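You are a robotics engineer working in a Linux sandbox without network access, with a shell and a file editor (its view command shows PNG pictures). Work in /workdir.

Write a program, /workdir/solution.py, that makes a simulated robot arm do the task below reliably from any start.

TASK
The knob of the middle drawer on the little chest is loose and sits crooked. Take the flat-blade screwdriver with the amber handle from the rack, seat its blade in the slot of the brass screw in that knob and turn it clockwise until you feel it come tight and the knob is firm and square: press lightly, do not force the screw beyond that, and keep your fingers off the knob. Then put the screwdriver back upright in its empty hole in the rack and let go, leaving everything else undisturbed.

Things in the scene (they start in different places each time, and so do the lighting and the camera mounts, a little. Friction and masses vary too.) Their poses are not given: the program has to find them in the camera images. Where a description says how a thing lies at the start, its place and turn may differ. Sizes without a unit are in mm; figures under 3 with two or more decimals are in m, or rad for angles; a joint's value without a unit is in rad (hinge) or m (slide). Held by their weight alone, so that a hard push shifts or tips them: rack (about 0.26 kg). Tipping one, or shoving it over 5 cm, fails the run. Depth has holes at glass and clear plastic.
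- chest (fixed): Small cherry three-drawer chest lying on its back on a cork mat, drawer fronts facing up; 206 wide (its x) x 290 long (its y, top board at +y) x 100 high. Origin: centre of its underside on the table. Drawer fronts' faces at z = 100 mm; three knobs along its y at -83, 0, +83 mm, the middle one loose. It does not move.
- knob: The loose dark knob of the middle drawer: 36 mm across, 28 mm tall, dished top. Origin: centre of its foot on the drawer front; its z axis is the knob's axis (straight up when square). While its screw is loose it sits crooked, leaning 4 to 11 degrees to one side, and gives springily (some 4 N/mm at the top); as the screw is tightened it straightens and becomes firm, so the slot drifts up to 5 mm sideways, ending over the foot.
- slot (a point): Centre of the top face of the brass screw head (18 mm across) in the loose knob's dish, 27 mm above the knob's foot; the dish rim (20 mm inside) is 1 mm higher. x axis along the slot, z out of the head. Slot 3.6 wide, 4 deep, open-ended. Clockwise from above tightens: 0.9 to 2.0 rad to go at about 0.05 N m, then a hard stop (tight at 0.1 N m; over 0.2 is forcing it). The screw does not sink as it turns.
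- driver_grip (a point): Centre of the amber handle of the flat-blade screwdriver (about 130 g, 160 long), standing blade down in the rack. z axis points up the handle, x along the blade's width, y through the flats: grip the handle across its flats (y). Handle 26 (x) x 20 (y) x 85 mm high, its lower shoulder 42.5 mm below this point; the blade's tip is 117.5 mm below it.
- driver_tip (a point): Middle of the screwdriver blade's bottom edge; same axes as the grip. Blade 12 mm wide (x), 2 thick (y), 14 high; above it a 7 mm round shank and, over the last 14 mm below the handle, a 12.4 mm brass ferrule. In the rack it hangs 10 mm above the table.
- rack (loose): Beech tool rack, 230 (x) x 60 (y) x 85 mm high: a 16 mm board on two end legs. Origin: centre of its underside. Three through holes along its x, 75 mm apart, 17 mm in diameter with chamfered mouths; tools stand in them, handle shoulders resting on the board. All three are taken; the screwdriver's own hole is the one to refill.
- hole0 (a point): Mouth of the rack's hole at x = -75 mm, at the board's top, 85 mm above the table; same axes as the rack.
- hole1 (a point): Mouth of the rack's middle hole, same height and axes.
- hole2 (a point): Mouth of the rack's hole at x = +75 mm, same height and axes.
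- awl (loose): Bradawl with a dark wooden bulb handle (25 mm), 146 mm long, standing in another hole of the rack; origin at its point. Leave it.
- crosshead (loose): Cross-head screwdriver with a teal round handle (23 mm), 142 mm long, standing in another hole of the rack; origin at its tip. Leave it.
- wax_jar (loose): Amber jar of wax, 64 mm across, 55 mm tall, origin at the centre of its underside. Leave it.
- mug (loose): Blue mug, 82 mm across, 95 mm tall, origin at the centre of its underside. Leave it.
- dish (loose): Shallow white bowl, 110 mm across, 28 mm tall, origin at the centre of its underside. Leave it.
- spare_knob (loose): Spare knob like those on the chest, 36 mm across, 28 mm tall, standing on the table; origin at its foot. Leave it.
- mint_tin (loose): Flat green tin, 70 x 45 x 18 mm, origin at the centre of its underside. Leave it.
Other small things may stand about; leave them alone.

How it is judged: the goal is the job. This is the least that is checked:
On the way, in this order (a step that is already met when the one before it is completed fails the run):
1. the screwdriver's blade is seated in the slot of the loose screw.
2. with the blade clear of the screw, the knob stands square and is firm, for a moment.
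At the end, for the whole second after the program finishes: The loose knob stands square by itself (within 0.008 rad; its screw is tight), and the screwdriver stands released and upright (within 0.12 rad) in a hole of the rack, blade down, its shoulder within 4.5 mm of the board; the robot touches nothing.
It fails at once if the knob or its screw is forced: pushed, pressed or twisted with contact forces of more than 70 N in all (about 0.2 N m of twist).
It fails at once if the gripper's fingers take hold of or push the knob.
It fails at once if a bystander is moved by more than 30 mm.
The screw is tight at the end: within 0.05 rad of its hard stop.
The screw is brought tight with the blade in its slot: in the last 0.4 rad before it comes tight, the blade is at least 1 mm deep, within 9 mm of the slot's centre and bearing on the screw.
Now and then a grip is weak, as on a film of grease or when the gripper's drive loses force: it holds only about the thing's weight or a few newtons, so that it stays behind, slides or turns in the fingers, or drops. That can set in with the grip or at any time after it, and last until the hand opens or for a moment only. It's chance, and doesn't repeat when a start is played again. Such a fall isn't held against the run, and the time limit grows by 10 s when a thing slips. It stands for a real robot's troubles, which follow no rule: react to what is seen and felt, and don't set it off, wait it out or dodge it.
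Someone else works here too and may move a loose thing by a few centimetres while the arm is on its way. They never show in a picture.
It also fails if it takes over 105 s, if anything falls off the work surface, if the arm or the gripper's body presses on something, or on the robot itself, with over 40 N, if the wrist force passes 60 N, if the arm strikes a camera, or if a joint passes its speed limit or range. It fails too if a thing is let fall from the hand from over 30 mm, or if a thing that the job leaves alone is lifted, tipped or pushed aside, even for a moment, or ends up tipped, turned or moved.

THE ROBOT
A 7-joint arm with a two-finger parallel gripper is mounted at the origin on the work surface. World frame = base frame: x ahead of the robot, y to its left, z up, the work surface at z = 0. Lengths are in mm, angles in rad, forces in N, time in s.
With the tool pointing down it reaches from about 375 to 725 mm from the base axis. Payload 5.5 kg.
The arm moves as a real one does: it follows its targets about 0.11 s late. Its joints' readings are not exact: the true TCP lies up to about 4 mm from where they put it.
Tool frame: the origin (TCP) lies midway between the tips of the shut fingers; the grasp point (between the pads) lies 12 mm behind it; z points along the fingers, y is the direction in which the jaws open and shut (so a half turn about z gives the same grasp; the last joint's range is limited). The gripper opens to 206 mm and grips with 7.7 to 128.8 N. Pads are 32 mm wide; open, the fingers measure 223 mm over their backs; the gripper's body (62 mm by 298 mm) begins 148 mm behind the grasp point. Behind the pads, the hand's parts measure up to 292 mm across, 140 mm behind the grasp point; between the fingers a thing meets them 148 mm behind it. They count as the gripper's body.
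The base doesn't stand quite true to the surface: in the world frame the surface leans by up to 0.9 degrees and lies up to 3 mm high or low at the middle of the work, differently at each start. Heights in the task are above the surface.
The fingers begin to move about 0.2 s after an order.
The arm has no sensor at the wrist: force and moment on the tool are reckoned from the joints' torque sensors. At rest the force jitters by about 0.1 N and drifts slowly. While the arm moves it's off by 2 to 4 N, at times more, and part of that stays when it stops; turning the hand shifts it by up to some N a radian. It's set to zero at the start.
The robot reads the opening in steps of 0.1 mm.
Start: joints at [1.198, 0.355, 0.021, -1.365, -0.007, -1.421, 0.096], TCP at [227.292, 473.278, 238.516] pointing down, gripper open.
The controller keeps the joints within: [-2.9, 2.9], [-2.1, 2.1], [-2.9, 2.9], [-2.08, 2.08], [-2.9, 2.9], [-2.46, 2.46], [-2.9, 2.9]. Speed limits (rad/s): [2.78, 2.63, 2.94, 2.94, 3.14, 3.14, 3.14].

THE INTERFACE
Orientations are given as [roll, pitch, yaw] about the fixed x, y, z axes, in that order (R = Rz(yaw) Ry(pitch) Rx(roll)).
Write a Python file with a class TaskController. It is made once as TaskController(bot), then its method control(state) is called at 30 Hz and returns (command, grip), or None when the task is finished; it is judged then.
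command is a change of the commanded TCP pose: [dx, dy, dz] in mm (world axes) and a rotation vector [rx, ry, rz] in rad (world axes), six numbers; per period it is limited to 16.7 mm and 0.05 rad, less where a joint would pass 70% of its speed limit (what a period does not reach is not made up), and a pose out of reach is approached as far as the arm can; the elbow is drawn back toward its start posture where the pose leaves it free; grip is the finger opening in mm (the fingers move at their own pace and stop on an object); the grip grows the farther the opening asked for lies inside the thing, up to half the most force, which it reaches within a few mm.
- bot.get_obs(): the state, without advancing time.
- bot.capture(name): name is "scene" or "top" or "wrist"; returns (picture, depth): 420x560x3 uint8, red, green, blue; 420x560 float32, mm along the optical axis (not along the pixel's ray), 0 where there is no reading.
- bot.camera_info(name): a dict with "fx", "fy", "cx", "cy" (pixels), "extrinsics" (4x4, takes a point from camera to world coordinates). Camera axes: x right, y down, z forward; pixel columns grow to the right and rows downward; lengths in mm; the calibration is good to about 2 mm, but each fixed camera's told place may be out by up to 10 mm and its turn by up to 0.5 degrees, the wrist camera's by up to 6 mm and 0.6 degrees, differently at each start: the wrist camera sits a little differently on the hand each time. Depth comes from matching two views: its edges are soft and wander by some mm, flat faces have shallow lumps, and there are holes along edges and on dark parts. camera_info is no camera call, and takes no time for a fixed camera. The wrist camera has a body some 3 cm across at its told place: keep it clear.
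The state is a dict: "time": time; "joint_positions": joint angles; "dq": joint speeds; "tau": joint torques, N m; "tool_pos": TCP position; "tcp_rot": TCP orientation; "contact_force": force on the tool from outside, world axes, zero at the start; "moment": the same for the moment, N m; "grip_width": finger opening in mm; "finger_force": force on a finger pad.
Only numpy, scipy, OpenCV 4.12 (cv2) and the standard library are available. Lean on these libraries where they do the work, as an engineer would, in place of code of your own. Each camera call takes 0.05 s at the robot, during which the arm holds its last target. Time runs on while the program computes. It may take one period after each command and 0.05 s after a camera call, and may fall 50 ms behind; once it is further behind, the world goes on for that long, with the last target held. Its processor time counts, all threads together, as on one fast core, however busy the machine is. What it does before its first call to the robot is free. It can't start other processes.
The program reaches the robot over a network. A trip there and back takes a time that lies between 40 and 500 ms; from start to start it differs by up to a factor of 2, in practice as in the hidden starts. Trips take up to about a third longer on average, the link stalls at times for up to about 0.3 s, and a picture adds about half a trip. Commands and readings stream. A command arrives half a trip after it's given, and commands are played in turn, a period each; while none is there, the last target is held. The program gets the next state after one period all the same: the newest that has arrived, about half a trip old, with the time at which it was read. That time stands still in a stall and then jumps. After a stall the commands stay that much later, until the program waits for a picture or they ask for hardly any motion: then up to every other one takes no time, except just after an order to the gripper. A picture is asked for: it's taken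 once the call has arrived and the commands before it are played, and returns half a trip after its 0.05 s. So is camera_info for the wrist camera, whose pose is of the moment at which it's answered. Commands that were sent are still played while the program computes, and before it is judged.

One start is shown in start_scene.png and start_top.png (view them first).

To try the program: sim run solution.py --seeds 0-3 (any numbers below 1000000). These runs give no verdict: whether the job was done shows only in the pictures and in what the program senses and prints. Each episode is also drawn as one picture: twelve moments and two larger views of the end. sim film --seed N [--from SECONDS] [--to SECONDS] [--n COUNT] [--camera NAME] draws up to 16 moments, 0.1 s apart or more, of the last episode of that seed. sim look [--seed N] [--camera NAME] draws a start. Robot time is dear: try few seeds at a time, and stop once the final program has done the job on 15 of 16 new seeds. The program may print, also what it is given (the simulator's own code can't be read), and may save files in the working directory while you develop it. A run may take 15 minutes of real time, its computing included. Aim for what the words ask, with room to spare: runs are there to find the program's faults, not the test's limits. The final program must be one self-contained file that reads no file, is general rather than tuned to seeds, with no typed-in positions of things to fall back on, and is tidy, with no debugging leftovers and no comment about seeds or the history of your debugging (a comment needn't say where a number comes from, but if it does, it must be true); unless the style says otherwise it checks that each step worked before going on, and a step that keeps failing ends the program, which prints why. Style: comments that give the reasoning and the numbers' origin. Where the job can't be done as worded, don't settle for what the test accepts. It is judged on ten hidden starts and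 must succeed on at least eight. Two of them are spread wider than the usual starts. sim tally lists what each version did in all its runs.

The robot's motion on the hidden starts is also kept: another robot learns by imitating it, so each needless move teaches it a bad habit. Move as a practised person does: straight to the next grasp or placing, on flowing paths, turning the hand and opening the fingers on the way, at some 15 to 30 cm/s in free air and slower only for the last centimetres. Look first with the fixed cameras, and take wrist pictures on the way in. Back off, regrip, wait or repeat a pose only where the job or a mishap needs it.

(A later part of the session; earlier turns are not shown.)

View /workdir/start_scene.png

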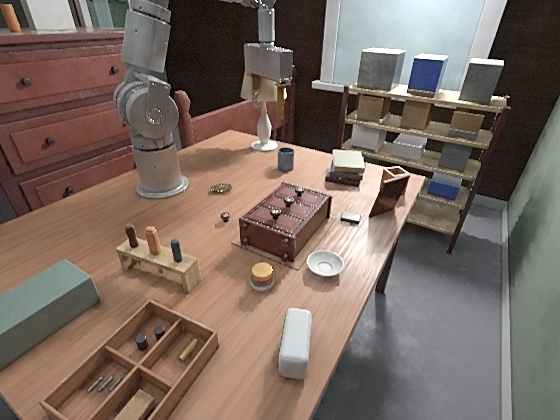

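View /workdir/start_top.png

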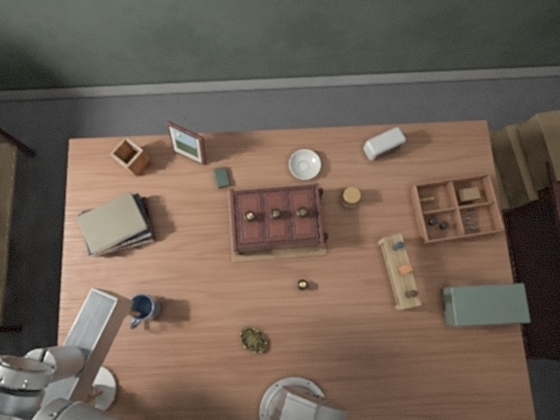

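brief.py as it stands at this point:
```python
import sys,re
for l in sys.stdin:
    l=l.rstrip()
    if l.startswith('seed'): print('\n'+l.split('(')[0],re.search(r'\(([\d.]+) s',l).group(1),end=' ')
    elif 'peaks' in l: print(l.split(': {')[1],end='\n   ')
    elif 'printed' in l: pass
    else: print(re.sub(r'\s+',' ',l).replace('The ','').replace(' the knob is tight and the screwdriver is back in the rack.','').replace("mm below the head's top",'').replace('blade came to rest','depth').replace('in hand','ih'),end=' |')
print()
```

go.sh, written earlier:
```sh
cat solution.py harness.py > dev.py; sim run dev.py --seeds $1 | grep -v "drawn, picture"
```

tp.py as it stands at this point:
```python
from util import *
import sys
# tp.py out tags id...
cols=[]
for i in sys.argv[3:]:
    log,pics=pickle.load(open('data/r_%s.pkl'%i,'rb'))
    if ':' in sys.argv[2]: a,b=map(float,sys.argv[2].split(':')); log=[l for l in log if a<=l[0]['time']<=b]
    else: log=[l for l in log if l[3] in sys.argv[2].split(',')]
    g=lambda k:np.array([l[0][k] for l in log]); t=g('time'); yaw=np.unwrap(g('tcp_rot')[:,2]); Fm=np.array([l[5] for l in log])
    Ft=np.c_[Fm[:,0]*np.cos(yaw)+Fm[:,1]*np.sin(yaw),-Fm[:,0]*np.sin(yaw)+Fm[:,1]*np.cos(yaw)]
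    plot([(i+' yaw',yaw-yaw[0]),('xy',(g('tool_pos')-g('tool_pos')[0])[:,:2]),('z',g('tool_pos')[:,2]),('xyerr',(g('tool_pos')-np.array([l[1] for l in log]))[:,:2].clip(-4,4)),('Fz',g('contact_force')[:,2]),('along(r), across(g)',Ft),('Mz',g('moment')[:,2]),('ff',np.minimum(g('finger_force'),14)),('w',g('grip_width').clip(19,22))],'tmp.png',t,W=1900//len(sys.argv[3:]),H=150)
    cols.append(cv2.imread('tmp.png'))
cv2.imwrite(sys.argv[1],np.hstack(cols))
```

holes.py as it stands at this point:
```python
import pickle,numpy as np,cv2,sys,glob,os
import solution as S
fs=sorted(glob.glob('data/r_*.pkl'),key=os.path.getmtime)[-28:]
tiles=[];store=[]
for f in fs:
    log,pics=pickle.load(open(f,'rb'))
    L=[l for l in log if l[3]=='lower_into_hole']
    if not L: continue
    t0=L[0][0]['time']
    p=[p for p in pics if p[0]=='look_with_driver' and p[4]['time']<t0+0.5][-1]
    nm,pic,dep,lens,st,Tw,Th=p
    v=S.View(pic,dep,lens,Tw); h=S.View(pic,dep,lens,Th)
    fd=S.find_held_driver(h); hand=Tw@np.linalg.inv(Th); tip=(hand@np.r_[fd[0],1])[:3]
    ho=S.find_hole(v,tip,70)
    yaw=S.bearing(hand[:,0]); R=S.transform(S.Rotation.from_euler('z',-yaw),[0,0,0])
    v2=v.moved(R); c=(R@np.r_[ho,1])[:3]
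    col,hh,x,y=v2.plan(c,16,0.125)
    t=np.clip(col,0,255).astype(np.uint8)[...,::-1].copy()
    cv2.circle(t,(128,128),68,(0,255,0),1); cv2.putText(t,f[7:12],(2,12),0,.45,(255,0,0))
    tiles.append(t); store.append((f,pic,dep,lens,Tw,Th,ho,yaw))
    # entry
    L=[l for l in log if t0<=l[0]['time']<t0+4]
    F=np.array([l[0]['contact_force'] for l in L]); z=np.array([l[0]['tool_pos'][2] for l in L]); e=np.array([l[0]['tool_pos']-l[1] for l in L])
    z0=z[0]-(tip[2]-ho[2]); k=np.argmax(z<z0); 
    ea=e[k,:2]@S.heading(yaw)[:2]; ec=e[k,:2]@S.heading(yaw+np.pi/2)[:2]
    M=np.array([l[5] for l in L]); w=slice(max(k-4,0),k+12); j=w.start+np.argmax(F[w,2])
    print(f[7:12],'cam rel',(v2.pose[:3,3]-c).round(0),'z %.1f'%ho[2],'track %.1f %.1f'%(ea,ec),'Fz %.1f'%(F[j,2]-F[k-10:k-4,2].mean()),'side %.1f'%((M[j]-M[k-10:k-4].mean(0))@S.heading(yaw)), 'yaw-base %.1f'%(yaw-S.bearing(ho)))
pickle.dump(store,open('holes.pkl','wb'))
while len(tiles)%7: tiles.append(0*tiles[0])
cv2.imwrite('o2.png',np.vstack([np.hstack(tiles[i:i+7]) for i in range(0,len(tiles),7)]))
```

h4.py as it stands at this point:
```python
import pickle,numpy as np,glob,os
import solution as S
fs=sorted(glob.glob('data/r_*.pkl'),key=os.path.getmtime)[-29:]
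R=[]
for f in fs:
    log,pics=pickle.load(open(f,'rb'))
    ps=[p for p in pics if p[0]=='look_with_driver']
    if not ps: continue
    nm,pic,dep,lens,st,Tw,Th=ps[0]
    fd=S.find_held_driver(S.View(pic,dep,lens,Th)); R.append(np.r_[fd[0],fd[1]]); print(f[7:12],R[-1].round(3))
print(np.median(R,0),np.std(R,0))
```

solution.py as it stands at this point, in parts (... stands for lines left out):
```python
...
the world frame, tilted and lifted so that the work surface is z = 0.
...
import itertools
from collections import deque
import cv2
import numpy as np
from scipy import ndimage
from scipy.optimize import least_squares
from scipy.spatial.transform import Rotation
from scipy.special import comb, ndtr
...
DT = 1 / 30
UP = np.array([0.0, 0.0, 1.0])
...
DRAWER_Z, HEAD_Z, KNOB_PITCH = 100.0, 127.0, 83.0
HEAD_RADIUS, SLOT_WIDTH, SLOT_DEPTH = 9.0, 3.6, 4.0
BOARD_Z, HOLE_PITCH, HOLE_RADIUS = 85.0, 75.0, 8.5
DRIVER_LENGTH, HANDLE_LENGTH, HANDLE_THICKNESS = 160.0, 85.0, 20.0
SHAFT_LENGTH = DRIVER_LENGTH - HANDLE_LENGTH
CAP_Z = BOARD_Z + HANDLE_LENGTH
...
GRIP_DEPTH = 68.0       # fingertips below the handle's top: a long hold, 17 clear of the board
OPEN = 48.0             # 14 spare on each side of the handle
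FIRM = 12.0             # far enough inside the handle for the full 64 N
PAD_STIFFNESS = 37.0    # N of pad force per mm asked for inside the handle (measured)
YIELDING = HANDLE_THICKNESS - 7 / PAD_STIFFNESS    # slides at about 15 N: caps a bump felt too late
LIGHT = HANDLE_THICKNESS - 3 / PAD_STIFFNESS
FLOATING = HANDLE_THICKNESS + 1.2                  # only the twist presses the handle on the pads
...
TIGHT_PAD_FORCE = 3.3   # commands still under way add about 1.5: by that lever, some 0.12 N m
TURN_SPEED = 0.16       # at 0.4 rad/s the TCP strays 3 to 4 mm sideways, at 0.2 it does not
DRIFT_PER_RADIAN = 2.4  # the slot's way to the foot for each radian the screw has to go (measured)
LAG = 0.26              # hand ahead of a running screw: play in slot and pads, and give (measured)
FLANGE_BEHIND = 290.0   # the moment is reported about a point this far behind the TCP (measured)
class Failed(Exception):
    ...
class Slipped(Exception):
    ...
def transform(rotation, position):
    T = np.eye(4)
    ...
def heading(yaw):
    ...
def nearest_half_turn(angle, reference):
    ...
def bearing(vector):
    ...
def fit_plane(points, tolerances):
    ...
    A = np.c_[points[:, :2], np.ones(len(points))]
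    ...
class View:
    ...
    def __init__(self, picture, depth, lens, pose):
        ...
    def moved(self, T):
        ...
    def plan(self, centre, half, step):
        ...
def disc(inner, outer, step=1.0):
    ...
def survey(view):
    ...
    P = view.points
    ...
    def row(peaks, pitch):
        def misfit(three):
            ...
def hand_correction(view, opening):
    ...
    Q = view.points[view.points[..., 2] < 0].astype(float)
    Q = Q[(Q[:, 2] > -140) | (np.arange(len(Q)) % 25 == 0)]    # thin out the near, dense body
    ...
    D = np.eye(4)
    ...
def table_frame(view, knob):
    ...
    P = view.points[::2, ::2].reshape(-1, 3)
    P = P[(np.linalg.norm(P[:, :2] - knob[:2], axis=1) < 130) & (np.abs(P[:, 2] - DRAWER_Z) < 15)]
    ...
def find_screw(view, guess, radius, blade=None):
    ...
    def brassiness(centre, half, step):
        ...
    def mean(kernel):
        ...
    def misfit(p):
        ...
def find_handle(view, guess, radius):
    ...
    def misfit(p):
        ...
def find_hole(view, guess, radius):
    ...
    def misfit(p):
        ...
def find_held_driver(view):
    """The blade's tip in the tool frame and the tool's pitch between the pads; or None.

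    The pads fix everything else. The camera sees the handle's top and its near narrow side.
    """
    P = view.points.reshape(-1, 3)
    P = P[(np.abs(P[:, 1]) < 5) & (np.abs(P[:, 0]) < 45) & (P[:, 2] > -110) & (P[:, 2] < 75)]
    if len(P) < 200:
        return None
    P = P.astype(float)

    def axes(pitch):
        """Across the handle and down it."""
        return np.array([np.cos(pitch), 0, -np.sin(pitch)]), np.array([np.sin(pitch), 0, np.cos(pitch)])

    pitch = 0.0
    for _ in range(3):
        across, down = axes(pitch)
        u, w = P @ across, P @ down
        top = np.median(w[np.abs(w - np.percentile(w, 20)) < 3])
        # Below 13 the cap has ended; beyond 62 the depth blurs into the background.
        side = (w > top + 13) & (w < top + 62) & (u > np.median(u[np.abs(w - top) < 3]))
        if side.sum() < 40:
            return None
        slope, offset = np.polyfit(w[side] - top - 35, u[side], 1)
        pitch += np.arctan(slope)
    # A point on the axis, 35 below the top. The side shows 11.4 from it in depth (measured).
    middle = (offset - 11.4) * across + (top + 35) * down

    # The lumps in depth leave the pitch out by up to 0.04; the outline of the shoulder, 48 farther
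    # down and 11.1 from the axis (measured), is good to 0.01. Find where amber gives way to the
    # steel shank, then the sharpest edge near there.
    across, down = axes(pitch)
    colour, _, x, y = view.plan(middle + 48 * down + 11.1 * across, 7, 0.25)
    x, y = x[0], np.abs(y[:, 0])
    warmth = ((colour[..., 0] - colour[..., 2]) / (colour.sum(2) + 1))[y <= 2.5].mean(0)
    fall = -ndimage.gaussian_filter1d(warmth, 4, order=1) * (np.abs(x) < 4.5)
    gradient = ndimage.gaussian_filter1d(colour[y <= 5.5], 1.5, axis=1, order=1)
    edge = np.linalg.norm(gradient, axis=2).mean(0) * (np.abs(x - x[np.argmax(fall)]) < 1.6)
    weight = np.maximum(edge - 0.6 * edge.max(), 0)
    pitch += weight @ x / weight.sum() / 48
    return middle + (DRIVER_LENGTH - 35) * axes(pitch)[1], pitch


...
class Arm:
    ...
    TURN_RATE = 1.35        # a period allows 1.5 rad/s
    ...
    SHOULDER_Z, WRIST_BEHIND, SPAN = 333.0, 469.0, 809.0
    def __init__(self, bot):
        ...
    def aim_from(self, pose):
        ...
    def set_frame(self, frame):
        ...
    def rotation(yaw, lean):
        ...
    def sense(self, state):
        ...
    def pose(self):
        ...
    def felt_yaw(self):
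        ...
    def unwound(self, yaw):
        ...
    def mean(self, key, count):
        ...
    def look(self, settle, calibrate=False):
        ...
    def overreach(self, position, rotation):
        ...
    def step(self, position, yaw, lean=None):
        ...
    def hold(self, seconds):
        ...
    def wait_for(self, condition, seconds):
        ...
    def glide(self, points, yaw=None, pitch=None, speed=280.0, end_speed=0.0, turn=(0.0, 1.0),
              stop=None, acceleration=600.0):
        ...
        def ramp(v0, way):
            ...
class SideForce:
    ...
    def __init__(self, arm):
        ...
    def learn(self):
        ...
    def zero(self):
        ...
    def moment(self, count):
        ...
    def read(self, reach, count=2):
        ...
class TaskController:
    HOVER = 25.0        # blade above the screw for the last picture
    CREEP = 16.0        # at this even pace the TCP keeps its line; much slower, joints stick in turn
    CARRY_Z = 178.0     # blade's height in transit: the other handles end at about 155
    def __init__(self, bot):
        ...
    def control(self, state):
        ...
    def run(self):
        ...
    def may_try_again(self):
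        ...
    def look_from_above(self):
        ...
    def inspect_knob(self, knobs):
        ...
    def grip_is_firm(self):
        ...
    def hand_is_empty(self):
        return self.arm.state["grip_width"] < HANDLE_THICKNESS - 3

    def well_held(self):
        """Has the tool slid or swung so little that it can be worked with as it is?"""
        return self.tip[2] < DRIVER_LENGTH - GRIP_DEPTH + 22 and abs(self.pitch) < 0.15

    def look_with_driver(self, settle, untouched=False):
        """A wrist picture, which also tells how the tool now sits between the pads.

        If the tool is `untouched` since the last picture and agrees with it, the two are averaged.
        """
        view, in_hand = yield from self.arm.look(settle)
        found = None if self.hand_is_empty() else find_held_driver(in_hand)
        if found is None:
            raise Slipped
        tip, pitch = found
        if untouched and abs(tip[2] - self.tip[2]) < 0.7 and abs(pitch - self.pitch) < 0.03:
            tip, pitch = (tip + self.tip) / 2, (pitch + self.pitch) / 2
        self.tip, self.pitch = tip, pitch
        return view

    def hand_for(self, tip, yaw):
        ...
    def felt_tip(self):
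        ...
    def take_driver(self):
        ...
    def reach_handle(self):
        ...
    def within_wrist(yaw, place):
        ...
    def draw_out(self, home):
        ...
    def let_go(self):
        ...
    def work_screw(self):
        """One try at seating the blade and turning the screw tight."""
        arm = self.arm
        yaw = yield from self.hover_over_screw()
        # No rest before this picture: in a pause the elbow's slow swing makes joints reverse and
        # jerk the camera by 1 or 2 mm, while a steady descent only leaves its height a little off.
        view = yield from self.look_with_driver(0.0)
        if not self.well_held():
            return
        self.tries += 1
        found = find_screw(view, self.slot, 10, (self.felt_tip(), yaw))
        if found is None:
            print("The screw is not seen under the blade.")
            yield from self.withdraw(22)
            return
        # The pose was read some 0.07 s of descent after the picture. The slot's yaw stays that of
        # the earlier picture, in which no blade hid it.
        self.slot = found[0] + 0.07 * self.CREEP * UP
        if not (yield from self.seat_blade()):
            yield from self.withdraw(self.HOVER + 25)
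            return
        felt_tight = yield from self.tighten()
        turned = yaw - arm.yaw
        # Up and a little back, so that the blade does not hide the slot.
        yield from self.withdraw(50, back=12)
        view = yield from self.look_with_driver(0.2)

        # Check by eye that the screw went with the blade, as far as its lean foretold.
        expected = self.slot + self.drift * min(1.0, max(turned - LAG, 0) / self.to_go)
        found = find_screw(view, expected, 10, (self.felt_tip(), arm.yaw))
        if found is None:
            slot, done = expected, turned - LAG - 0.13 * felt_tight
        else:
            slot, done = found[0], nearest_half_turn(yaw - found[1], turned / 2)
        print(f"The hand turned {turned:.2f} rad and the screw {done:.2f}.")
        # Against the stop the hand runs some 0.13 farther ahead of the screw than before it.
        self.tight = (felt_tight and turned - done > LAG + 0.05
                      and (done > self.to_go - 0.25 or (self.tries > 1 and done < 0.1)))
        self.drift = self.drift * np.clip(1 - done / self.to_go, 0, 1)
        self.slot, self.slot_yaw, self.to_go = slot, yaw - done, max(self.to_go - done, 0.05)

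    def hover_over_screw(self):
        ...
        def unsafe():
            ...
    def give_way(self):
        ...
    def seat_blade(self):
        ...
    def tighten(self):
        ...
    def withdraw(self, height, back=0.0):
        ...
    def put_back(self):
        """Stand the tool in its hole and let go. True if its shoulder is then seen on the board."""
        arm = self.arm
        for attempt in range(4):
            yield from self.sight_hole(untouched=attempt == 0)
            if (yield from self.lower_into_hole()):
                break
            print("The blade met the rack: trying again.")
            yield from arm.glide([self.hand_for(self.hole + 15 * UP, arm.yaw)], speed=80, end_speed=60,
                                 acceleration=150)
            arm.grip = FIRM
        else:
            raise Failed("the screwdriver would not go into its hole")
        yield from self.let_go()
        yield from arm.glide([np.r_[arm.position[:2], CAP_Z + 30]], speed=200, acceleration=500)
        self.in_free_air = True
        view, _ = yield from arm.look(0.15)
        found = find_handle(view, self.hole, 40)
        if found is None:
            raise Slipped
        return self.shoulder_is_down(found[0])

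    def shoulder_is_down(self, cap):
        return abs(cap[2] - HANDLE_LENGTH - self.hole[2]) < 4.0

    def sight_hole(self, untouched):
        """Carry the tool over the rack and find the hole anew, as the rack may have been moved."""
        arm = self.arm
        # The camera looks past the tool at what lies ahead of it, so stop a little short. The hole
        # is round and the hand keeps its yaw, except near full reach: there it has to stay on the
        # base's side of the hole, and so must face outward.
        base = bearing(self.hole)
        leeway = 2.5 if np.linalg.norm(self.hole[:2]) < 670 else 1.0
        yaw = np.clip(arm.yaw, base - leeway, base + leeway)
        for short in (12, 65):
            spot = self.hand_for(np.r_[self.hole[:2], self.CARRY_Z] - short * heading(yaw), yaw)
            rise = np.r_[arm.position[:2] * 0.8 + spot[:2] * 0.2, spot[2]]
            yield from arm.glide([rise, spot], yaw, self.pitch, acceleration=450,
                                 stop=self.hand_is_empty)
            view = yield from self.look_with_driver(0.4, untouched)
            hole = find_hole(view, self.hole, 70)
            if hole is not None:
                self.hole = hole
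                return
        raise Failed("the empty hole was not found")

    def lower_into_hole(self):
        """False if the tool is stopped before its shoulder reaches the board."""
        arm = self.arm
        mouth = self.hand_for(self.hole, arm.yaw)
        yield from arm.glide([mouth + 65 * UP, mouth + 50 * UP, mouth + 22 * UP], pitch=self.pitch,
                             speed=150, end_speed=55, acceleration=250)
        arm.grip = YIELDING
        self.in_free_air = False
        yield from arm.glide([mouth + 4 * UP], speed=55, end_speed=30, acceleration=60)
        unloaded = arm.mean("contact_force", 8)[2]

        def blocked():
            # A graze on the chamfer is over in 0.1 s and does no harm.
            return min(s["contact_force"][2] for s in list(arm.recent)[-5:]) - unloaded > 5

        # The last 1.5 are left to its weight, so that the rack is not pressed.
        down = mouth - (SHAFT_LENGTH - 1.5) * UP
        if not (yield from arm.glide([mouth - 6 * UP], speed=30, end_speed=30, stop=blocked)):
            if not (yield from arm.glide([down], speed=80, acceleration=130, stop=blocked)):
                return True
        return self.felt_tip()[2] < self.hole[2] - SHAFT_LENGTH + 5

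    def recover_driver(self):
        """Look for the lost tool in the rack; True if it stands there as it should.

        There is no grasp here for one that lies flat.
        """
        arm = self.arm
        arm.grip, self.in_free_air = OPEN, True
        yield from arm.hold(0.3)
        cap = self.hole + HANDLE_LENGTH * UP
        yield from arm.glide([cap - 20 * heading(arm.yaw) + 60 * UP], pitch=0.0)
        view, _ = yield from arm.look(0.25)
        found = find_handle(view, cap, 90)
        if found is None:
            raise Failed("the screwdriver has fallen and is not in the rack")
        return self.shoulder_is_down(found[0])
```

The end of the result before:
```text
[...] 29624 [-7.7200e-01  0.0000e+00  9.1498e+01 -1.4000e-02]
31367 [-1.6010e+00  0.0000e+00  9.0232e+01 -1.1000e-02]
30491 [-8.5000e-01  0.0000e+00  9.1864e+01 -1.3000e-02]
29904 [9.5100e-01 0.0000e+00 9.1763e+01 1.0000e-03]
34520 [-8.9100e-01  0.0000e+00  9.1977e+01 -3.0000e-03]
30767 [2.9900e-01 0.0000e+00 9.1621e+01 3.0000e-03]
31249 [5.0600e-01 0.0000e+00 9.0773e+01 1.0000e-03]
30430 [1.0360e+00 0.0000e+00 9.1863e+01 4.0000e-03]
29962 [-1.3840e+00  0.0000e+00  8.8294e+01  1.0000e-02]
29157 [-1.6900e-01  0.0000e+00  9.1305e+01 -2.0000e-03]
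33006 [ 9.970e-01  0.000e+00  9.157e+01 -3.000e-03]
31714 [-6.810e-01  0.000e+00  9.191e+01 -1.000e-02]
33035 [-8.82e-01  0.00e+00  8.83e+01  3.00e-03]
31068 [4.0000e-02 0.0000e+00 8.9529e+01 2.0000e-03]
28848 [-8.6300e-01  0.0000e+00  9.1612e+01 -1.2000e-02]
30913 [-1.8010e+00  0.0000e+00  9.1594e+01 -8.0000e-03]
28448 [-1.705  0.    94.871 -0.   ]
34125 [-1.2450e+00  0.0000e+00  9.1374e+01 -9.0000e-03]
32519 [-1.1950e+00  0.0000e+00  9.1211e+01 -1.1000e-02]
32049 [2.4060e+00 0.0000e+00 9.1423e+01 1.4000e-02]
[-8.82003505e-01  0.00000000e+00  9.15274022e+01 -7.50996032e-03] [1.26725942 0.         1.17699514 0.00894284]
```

```bash
cd /workdir && python3 - <<'E'
s=open('solution.py').read()
def r(a,b):
    global s
    assert s.count(a)==1,(s.count(a),a)
    s=s.replace(a,b)
r("down and 11.1 from","down and 10.8 from"); r("11.1 * across","10.8 * across")
r("view = yield from self.look_with_driver(0.0)","view = yield from self.look_with_driver(0.0, untouched=self.tries == 0)")
r("If the tool is `untouched` since the last picture and agrees with it, the two are averaged.","If the tool is `untouched` since the last estimate and agrees with it, the two are averaged.")
r("""        for attempt in range(4):
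            yield from self.sight_hole(untouched=attempt == 0)
            if (yield from self.lower_into_hole()):
""","""        # The blade is a close fit only along its width, so further tries shift that way. A bump is
        # felt some 0.5 s late and pushes the tool up between the pads meanwhile, which they stand
        # for about 25 in all: so further tries are also slower.
        for attempt, (shift, pace) in enumerate([(0, 20), (-2, 10), (2, 10), (0, 10)]):
            yield from self.sight_hole(untouched=attempt == 0)
            if (yield from self.lower_into_hole(shift, pace)):
""")
a=s.index("        # The camera looks past the tool at what lies ahead"); b=s.index("            rise = np.r_")
s=s[:a]+"""        # The hole is round and the hand keeps its yaw, except near full reach: there it has to stay
        # on the base's side of the hole, and so must face outward.
        base = bearing(self.hole)
        leeway = 2.5 if np.linalg.norm(self.hole[:2]) < 670 else 1.0
        yaw = np.clip(arm.yaw, base - leeway, base + leeway)
        # The camera looks past the tool at what lies ahead of it, so stop a little short. If the
        # step that is left would turn the base joint back, make it a radial one: that joint
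        # would stick, and leave the blade up to 3 off its line just at the mouth.
        ahead = heading(yaw)
        if np.sin(yaw - base) * (base - bearing(self.slot)) < 0:
            ahead = heading(nearest_half_turn(base, yaw))
        for short in (10 * ahead, 65 * heading(yaw)):
            spot = self.hand_for(np.r_[self.hole[:2], self.CARRY_Z] - short, yaw)
"""+s[b:]
a=s.index("    def lower_into_hole"); b=s.index("    def recover_driver")
s=s[:a]+'''    def lower_into_hole(self, shift, pace):
        """Pass the mouth at `pace`, `shift` ahead of its centre. False if the tool is stopped early."""
        arm = self.arm
        mouth = self.hand_for(self.hole + shift * heading(arm.yaw), arm.yaw)
        yield from arm.glide([mouth + 65 * UP, mouth + 50 * UP, mouth + 22 * UP], pitch=self.pitch,
                             speed=150, end_speed=55, acceleration=250)
        arm.grip = YIELDING
        self.in_free_air = False
        yield from arm.glide([mouth + 3 * UP], speed=55, end_speed=pace, acceleration=75)
        unloaded = arm.mean("contact_force", 8)[2]

        def blocked():
            return min(s["contact_force"][2] for s in list(arm.recent)[-4:]) - unloaded > 5

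        # The last 1.5 are left to its weight, so that the rack is not pressed, and a little more
        # if the tool sits so high that the fingertips would reach the board.
        down = mouth - (SHAFT_LENGTH - 1.5) * UP
        down[2] = max(down[2], self.hole[2] + 3)
        yield from arm.glide([mouth - (2 + 0.35 * pace) * UP], speed=pace, end_speed=pace, stop=blocked)
        for _ in range(2):
            # A blade that has only grazed the chamfer slips in, and the force is gone again.
            if not (yield from arm.wait_for(lambda: not blocked(), 0.5)):
                break
            if not (yield from arm.glide([down], speed=80, acceleration=130, stop=blocked)):
                return True
        return arm.pose[2, 3] < down[2] + 3.5

'''+s[b:]
open('solution.py','w').write(s)
E
cat > entry.py <<'E'
import pickle,numpy as np,sys
import solution as S
for i in sys.argv[1:]:
    log,pics=pickle.load(open('data/r_%s.pkl'%i,'rb'))
    L=[l for l in log if l[3]=='lower_into_hole']; t0=L[0][0]['time']
    nm,pic,dep,lens,st,Tw,Th=[p for p in pics if p[0]=='look_with_driver' and p[4]['time']<t0+0.5][-1]
    v=S.View(pic,dep,lens,Tw); fd=S.find_held_driver(S.View(pic,dep,lens,Th)); hand=Tw@np.linalg.inv(Th); tip=(hand@np.r_[fd[0],1])[:3]
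    ho=S.find_hole(v,tip,70); yaw=S.bearing(hand[:,0])
    L=[l for l in log if t0<=l[0]['time']<t0+5]
    F=np.array([l[0]['contact_force'] for l in L]); z=np.array([l[0]['tool_pos'][2] for l in L]); e=np.array([l[0]['tool_pos']-l[1] for l in L])
    k=np.argmax(z<z[0]-(tip[2]-ho[2])); w=slice(k-4,k+20)
    n=sum(p[0]=='look_with_driver' for p in pics)
    print(i,'looks',n,'hole ahead %.1f'%((ho-tip)@S.heading(yaw)),'track %.1f %.1f'%(e[k]@S.heading(yaw),e[k]@S.heading(yaw+np.pi/2)),'Fz %.1f'%(F[w,2].max()-F[k-10:k-4,2].mean()),'yaw-base %.1f'%(yaw-S.bearing(ho)))
E
(sh go.sh 40-40; sh go.sh 27-27; sh go.sh 32-32; sh go.sh 43-43) | python3 brief.py | tee last.txt; python3 entry.py $(grep -o 'id [0-9]*' last.txt | cut -c4-)
```

```text

seed 40: ran  37.38 'wrist_N': 16.49, 'joint_speed': 0.27}
    knob leans by 2.9 mm: about 1.20 rad to go. | depth 3.3 . | hand turned 1.63 rad and the screw 1.22. | Done: | id 32519 |1 run |
seed 27: ran  33.56 'wrist_N': 15.47, 'joint_speed': 0.37}
    knob leans by 2.5 mm: about 1.05 rad to go. | depth 4.0 . | hand turned 1.37 rad and the screw 0.95. | Done: | id 29157 | WEAK 27.3 27.4 |1 run |
seed 32: ran  35.59 'wrist_N': 13.37, 'joint_speed': 0.29}
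    knob leans by 2.8 mm: about 1.17 rad to go. | depth 3.5 . | hand turned 1.62 rad and the screw 1.23. | Done: | id 30913 |1 run |
seed 43: ran  42.65 'wrist_N': 19.13, 'joint_speed': 0.31}
    knob leans by 3.1 mm: about 1.29 rad to go. | depth -1.1 . | depth 2.7 . | hand turned 1.74 rad and the screw 1.34. | Done: | id 32049 |1 run |
32519 looks 3 hole ahead 3.5 track 0.4 -0.2 Fz 1.3 yaw-base 1.0
29157 looks 3 hole ahead 4.3 track 0.5 -0.0 Fz 1.3 yaw-base 0.9
30913 looks 3 hole ahead 6.6 track 0.3 -0.1 Fz 1.0 yaw-base 0.7
32049 looks 4 hole ahead 9.3 track 0.9 -0.0 Fz 2.2 yaw-base -1.8
```

```bash
cd /workdir && cat > dbg43.py <<'E'
import pickle,numpy as np,cv2,sys
import solution as S
log,pics=pickle.load(open('data/r_%s.pkl'%sys.argv[1],'rb'))
tiles=[]; slot=None
for p in pics:
    if p[0]!='look_with_driver': continue
    nm,pic,dep,lens,st,Tw,Th=p
    v=S.View(pic,dep,lens,Tw); h=S.View(pic,dep,lens,Th)
    f=S.find_held_driver(h); hand=Tw@np.linalg.inv(Th); tip=(hand@np.r_[f[0],1])[:3]; yaw=S.bearing(hand[:,0])
    if tip[2]>170: continue
    sc=S.find_screw(v,np.r_[tip[:2],127],10,(tip,yaw))
    d=sc[0]-tip
    print(round(st['time'],1),f[0].round(1),round(f[1],3),sc[0].round(1),'dyaw %.3f'%(S.nearest_half_turn(sc[1],yaw)-yaw),'along %.1f across %.1f'%(d@S.heading(yaw),d@S.heading(yaw+np.pi/2)))
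    def pr(T,P):
        c=np.linalg.solve(T,np.r_[P,1]); return c[0]/c[2]*lens['fx']+lens['cx'],c[1]/c[2]*lens['fy']+lens['cy']
    u,w=pr(Th,f[0]); u0,w0=int(u)-35,int(w)-40
    t=cv2.resize(pic[w0:w0+100,u0:u0+70],None,fx=8,fy=8,interpolation=cv2.INTER_CUBIC)[...,::-1].copy()
    def mk(uv,c): cv2.circle(t,(int((uv[0]-u0+.5)*8),int((uv[1]-w0+.5)*8)),2,c,-1)
    mk(pr(Th,f[0]+[6,0,0]),(0,0,255))
    for a in np.arange(0,6.28,.4): mk(pr(Tw,sc[0]+9*S.heading(a)),(0,255,0))
    for a in(-8,-4,0,4,8): mk(pr(Tw,sc[0]+a*S.heading(yaw)),(255,0,0))
    tiles.append(t)
cv2.imwrite('o2.png',np.hstack(tiles))
E
python3 dbg43.py 32049; python3 tp.py o.png 11:23 32049
```

View /workdir/o2.png

View /workdir/o.png

```text
13.2 [ 4.3  0.  91.4] 0.031 [530.8 103.8 125.4] dyaw 0.001 along -5.7 across -0.7
18.0 [ 1.1  0.  89. ] 0.008 [530.1 104.4 124.8] dyaw -0.041 along 1.8 across 0.5
```

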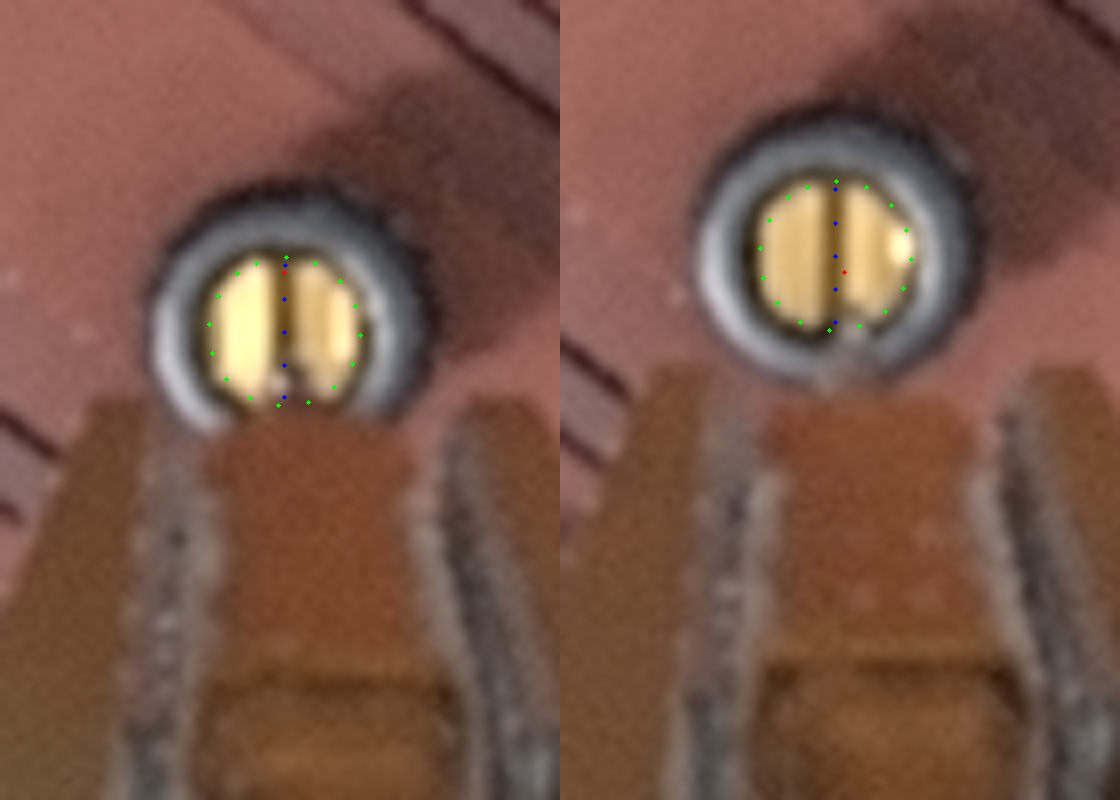

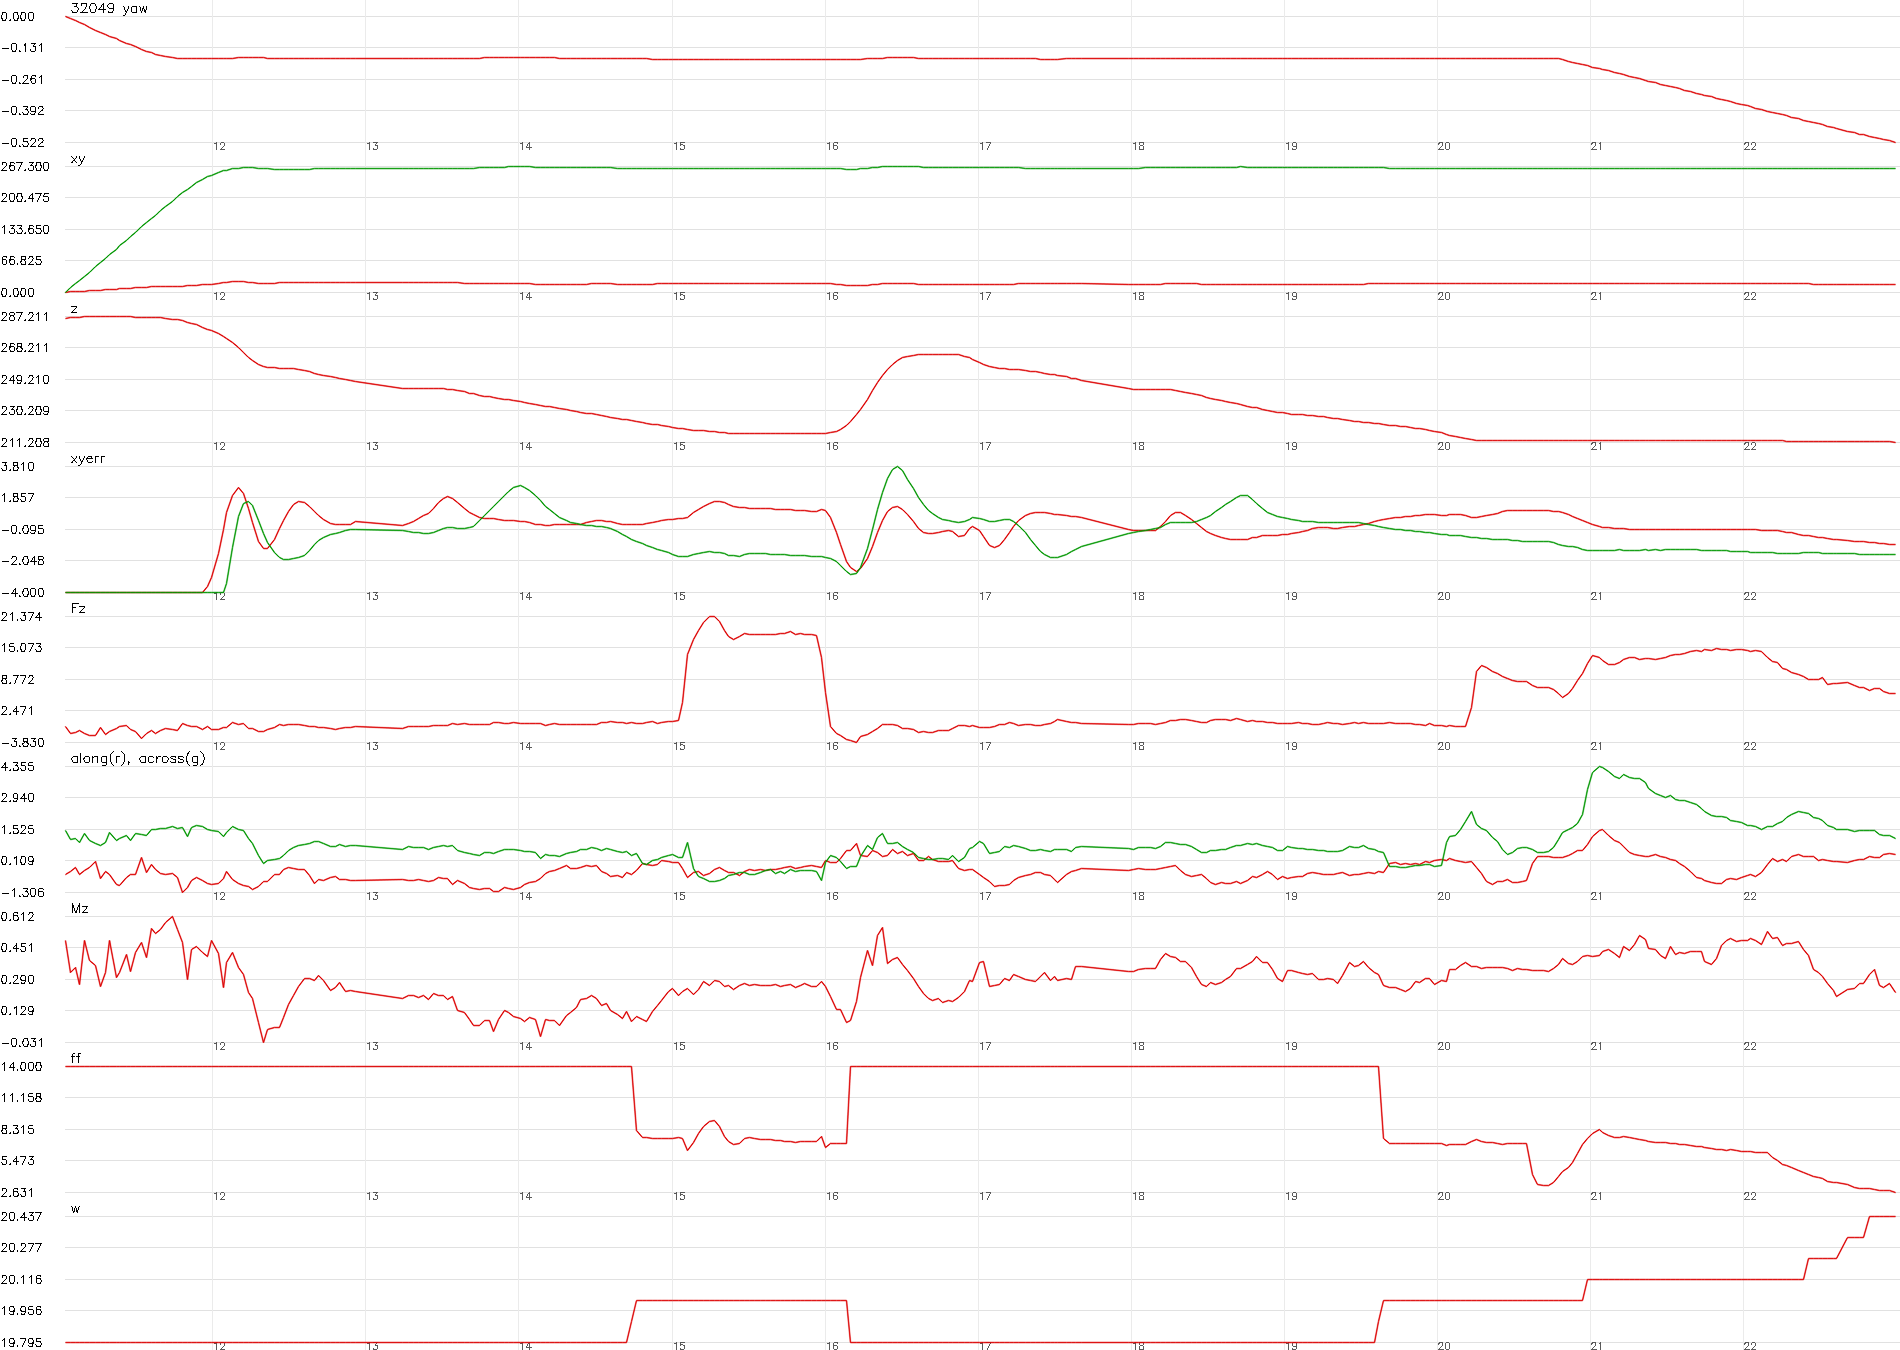

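```bash
cd /workdir && python3 - <<'E'
s=open('solution.py').read()
def r(a,b):
    global s
    assert s.count(a)==1,(s.count(a),a)
    s=s.replace(a,b)
r("def look_with_driver(self, settle, untouched=False):","def look_with_driver(self, settle, trust=0.0):")
r("If the tool is `untouched` since the last estimate and agrees with it, the two are averaged.","Unless it shows that the tool has slid or swung, the last estimate keeps the weight `trust`.")
r("""        if untouched and abs(tip[2] - self.tip[2]) < 0.7 and abs(pitch - self.pitch) < 0.03:
            tip, pitch = (tip + self.tip) / 2, (pitch + self.pitch) / 2
""","""        if abs(tip[2] - self.tip[2]) < 1.5 and abs(pitch - self.pitch) < 0.05:
            tip, pitch = tip + trust * (self.tip - tip), pitch + trust * (self.pitch - pitch)
""")
r("""        view = yield from self.look_with_driver(0.0, untouched=self.tries == 0)
""","""        # Fresh from the rack the tool hangs upright, which is surer than its outline against the knob.
        view = yield from self.look_with_driver(0.0, trust=0.75 if self.tries == 0 else 0.0)
""")
r("self.sight_hole(untouched=attempt == 0)","self.sight_hole(trust=0.5 if attempt == 0 else 0.0)")
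r("def sight_hole(self, untouched):","def sight_hole(self, trust):")
r("look_with_driver(0.4, untouched)","look_with_driver(0.4, trust)")
open('solution.py','w').write(s)
E
cat > h5.py <<'E'
import pickle,numpy as np,glob,os
import solution as S
fs=sorted(glob.glob('data/r_*.pkl'),key=os.path.getmtime)[-29:]
for f in fs:
    log,pics=pickle.load(open(f,'rb'))
    k=[i for i,p in enumerate(pics) if p[0]=='look_with_driver']
    if not k: continue
    nm,pic,dep,lens,st,Tw,Th=pics[k[0]-1]; hand=Tw@np.linalg.inv(Th)
    cap=S.find_handle(S.View(pic,dep,lens,Tw),hand[:3,3],60)[0]; prior=160-cap[2]+hand[2,3]
    nm,pic,dep,lens,st,Tw,Th=pics[k[0]]
    fd=S.find_held_driver(S.View(pic,dep,lens,Th)); print(f[7:12],'%.1f'%(fd[0][2]-prior),end=' | ')
E
python3 h5.py
```

```text
30384 1.7 | 30654 0.4 | 27675 0.7 | 33317 1.4 | 32159 0.8 | 32423 -1.5 | 34602 -0.7 | 34089 1.5 | 28945 -1.2 | 29624 1.0 | 31367 -0.9 | 30491 1.0 | 29904 0.8 | 34520 -1.5 | 30767 2.4 | 31249 -0.9 | 30430 1.6 | 29962 -4.9 | 33006 -1.4 | 31714 0.8 | 33035 -4.1 | 31068 -2.8 | 28848 -1.9 | 28448 1.1 | 34125 1.9 | 32519 -1.9 | 29157 -3.2 | 30913 0.1 | 32049 0.8 |
```

```bash
cd /workdir && python3 - <<'E'
s=open('solution.py').read()
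def r(a,b):
    global s
    assert s.count(a)==1,(s.count(a),a)
    s=s.replace(a,b)
r("Unless it shows that the tool has slid or swung, the last estimate keeps the weight `trust`.","""How far it has slid shows well, its swing less so: unless either has clearly changed, the
        last estimate of the swing keeps the weight `trust`.""")
r("""< 1.5 and abs(pitch - self.pitch) < 0.05:
            tip, pitch = tip + trust * (self.tip - tip), pitch + trust * (self.pitch - pitch)
""","""< 2.5 and abs(pitch - self.pitch) < 0.05:
            tip[0] += trust * (self.tip[0] - tip[0])
            pitch += trust * (self.pitch - pitch)
""")
open('solution.py','w').write(s)
E
(sh go.sh 43-46) | python3 brief.py | tee last.txt; python3 entry.py $(grep -o 'id [0-9]*' last.txt | cut -c4-); awk 'length>104{print FNR": "$0}' solution.py
```

```text

seed 43: ran  37.58 'wrist_N': 16.79, 'joint_speed': 0.34}
    knob leans by 3.1 mm: about 1.29 rad to go. | depth 3.3 . | hand turned 1.71 rad and the screw 1.34. | Done: | id 32049 |
seed 44: ran  39.87 'wrist_N': 14.58, 'joint_speed': 0.39}
    knob leans by 4.7 mm: about 1.94 rad to go. | depth 3.5 . | hand turned 2.16 rad and the screw 1.80. | Done: | id 31180 |
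seed 45: ran  36.23 'wrist_N': 17.3, 'joint_speed': 0.32}
    knob leans by 3.5 mm: about 1.44 rad to go. | depth 3.9 . | hand turned 1.82 rad and the screw 1.45. | Done: | id 31100 |
seed 46: ran  35.4 'wrist_N': 11.31, 'joint_speed': 0.6}
    knob leans by 2.3 mm: about 0.94 rad to go. | grip is poor: taking hold again. | depth 2.8 . | hand turned 1.40 rad and the screw 0.96. | Done: | id 30973 |4 run |
32049 looks 3 hole ahead 8.6 track 1.1 0.0 Fz 0.6 yaw-base -1.8
31180 looks 3 hole ahead 2.0 track -0.4 0.1 Fz 1.1 yaw-base 1.4
31100 looks 3 hole ahead 4.0 track 0.2 0.1 Fz 0.6 yaw-base 1.0
30973 looks 3 hole ahead 13.6 track -0.3 0.1 Fz 1.5 yaw-base -1.9
749:         """Lift the blade out of its hole. False if it must be set down again while still in its hole."""
```

```bash
cd /workdir && sed -i 's/Lift the blade out of its hole. False if it must be set down again while still in its hole./Lift the blade out of its hole. False if the grip fails while it is still in there./' solution.py && md5sum solution.py && sim run solution.py --seeds 50-53 | tee f1.txt | python3 brief.py;  sim run solution.py --seeds 54-57 | tee f2.txt | python3 brief.py
```

```text
0bd8fb10f3b4eda3200afbba5d4d2953  solution.py

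seed 50: ran  39.0 'wrist_N': 14.09, 'joint_speed': 0.34}
    knob leans by 4.5 mm: about 1.89 rad to go. | depth 3.3 . | hand turned 2.10 rad and the screw 1.75. | Done: |
seed 51: ran  38.23 'wrist_N': 14.59, 'joint_speed': 0.38}
    knob leans by 2.9 mm: about 1.22 rad to go. | grip is poor: taking hold again. | grip has weakened on the way. | depth 3.4 . | hand turned 1.56 rad and the screw 1.15. | Done: |
seed 52: ran  36.66 'wrist_N': 16.23, 'joint_speed': 0.4}
    knob leans by 3.4 mm: about 1.43 rad to go. | depth 4.5 . | hand turned 1.72 rad and the screw 1.39. | Done: |
seed 53: ran  40.79 'wrist_N': 15.7, 'joint_speed': 0.34}
    knob leans by 4.6 mm: about 1.93 rad to go. | depth 4.1 . | hand turned 2.24 rad and the screw 1.90. | Done: |
seed 54: ran  41.27 'wrist_N': 17.47, 'joint_speed': 0.39}
    knob leans by 4.8 mm: about 1.98 rad to go. | depth 3.4 . | hand turned 2.28 rad and the screw 1.92. | Done: |
seed 55: ran  40.59 'wrist_N': 14.84, 'joint_speed': 0.4}
    knob leans by 3.4 mm: about 1.40 rad to go. | grip is poor: taking hold again. | depth 3.5 . | hand turned 1.84 rad and the screw 1.48. | Done: |
seed 56: ran  40.58 'wrist_N': 16.09, 'joint_speed': 0.38}
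    knob leans by 3.2 mm: about 1.32 rad to go. | grip is poor: taking hold again. | grip is poor: taking hold again. | depth 4.1 . | hand turned 1.80 rad and the screw 1.42. | Done: |
seed 57: ran  38.31 'wrist_N': 18.55, 'joint_speed': 0.4}
    knob leans by 3.8 mm: about 1.60 rad to go. | depth 3.5 . | hand turned 1.96 rad and the screw 1.58. | Done: |
Traceback (most recent call last):
  File "/workdir/brief.py", line 4, in <module>
    if l.startswith('seed'): print('\n'+l.split('(')[0],re.search(r'\(([\d.]+) s',l).group(1),end=' ')
                                                        ^^^^^^^^^^^^^^^^^^^^^^^^^^^^^^^^^^
AttributeError: 'NoneType' object has no attribute 'group'
Traceback (most recent call last):
  File "/workdir/brief.py", line 4, in <module>
    if l.startswith('seed'): print('\n'+l.split('(')[0],re.search(r'\(([\d.]+) s',l).group(1),end=' ')
                                                        ^^^^^^^^^^^^^^^^^^^^^^^^^^^^^^^^^^
AttributeError: 'NoneType' object has no attribute 'group'
```

```bash
cd /workdir && grep picture f1.txt f2.txt; python3 - <<'E'
import pickle,numpy as np
for i in (28448,30973):
    log,_=pickle.load(open('data/r_%d.pkl'%i,'rb'))
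    k=next(j for j,l in enumerate(log) if l[4]==12)
    print(i)
    for l in log[k:k+130:4]: print('  %.2f %-13s g %.1f w %.1f ff %.1f z %.1f'%(l[0]['time'],l[3],l[4],l[0]['grip_width'],l[0]['finger_force'],l[0]['tool_pos'][2]))
E
```

```text
f1.txt:seed 50 drawn, picture: /workdir/pics/film_71_50.png
f2.txt:seed 54 drawn, picture: /workdir/pics/film_75_54.png
f2.txt:seed 55 drawn, picture: /workdir/pics/film_75_55.png
28448
  7.14 reach_handle  g 12.0 w 48.0 ff 0.0 z 100.2
  7.47 reach_handle  g 12.0 w 48.0 ff 0.0 z 99.4
  7.60 take_driver   g 12.0 w 48.0 ff 0.0 z 99.0
  7.73 take_driver   g 12.0 w 28.4 ff 0.0 z 96.8
  7.87 draw_out      g 12.0 w 19.8 ff 64.1 z 96.7
  8.00 take_driver   g 19.8 w 19.9 ff 22.5 z 98.0
  8.13 take_driver   g 19.8 w 19.9 ff 17.5 z 99.4
  8.27 let_go        g 48.0 w 19.9 ff 17.5 z 100.2
  8.40 let_go        g 48.0 w 20.0 ff 7.0 z 100.3
  8.53 reach_handle  g 48.0 w 28.7 ff 0.0 z 100.2
  8.67 reach_handle  g 48.0 w 46.8 ff 0.0 z 100.3
  8.80 reach_handle  g 48.0 w 47.9 ff 0.0 z 100.6
  9.28 reach_handle  g 12.0 w 48.0 ff 0.0 z 100.9
  9.42 take_driver   g 12.0 w 48.0 ff 0.0 z 100.9
  9.55 take_driver   g 12.0 w 37.7 ff 0.0 z 101.6
  9.68 draw_out      g 12.0 w 19.8 ff 64.4 z 101.9
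  9.82 draw_out      g 12.0 w 19.8 ff 64.4 z 101.9
  9.95 draw_out      g 12.0 w 19.8 ff 64.4 z 102.1
  10.08 draw_out      g 12.0 w 19.8 ff 64.4 z 103.5
  10.22 draw_out      g 12.0 w 19.8 ff 64.4 z 107.5
  10.35 draw_out      g 12.0 w 19.8 ff 64.4 z 115.7
  10.48 draw_out      g 12.0 w 19.8 ff 64.4 z 125.5
  10.62 draw_out      g 12.0 w 19.8 ff 64.4 z 136.2
  10.75 draw_out      g 12.0 w 19.8 ff 64.4 z 146.8
  10.88 draw_out      g 12.0 w 19.8 ff 64.4 z 157.3
  11.02 hover_over_screw g 12.0 w 19.8 ff 64.4 z 167.7
  11.15 hover_over_screw g 12.0 w 19.8 ff 64.4 z 178.3
  11.28 hover_over_screw g 12.0 w 19.8 ff 64.4 z 191.9
  11.42 hover_over_screw g 12.0 w 19.8 ff 64.4 z 215.4
  11.55 hover_over_screw g 12.0 w 19.8 ff 64.4 z 241.1
  11.68 hover_over_screw g 12.0 w 19.8 ff 64.4 z 257.7
  11.82 hover_over_screw g 12.0 w 19.8 ff 64.4 z 269.1
  11.95 hover_over_screw g 12.0 w 19.8 ff 64.4 z 276.8
30973
  7.05 reach_handle  g 12.0 w 48.0 ff 0.0 z 103.0
  7.40 reach_handle  g 12.0 w 48.0 ff 0.0 z 101.5
  7.53 take_driver   g 12.0 w 48.0 ff 0.0 z 101.2
  7.67 take_driver   g 12.0 w 30.3 ff 0.0 z 99.7
  7.79 draw_out      g 12.0 w 19.8 ff 64.3 z 100.2
  7.93 take_driver   g 19.8 w 19.9 ff 37.7 z 101.5
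  8.07 take_driver   g 19.8 w 19.9 ff 28.5 z 102.6
  8.19 let_go        g 48.0 w 19.9 ff 28.5 z 103.8
  8.32 let_go        g 48.0 w 20.0 ff 7.0 z 104.0
  8.46 let_go        g 48.0 w 22.9 ff 0.0 z 104.1
  8.59 reach_handle  g 48.0 w 44.9 ff 0.0 z 104.4
  8.73 reach_handle  g 48.0 w 47.8 ff 0.0 z 104.6
  9.05 reach_handle  g 12.0 w 48.0 ff 0.0 z 104.4
  9.19 take_driver   g 12.0 w 48.0 ff 0.0 z 104.3
  9.32 take_driver   g 12.0 w 45.0 ff 0.0 z 104.2
  9.45 draw_out      g 12.0 w 19.8 ff 64.3 z 104.3
  9.58 draw_out      g 12.0 w 19.8 ff 64.4 z 104.3
  9.72 draw_out      g 12.0 w 19.8 ff 64.4 z 104.4
  9.85 draw_out      g 12.0 w 19.8 ff 64.4 z 105.6
  9.98 draw_out      g 12.0 w 19.8 ff 64.4 z 108.9
  10.12 draw_out      g 12.0 w 19.8 ff 64.4 z 116.6
  10.25 draw_out      g 12.0 w 19.8 ff 64.4 z 125.2
  10.38 draw_out      g 12.0 w 19.8 ff 64.4 z 135.5
  10.52 draw_out      g 12.0 w 19.8 ff 64.4 z 146.3
  10.65 draw_out      g 12.0 w 19.8 ff 64.4 z 156.8
  10.78 hover_over_screw g 12.0 w 19.8 ff 64.4 z 167.2
  10.92 hover_over_screw g 12.0 w 19.8 ff 64.4 z 177.7
  11.05 hover_over_screw g 12.0 w 19.8 ff 64.4 z 189.3
  11.18 hover_over_screw g 12.0 w 19.8 ff 64.4 z 208.9
  11.32 hover_over_screw g 12.0 w 19.8 ff 64.4 z 237.2
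  11.45 hover_over_screw g 12.0 w 19.8 ff 64.4 z 254.9
  11.58 hover_over_screw g 12.0 w 19.8 ff 64.4 z 267.2
  11.72 hover_over_screw g 12.0 w 19.8 ff 64.4 z 275.9
```

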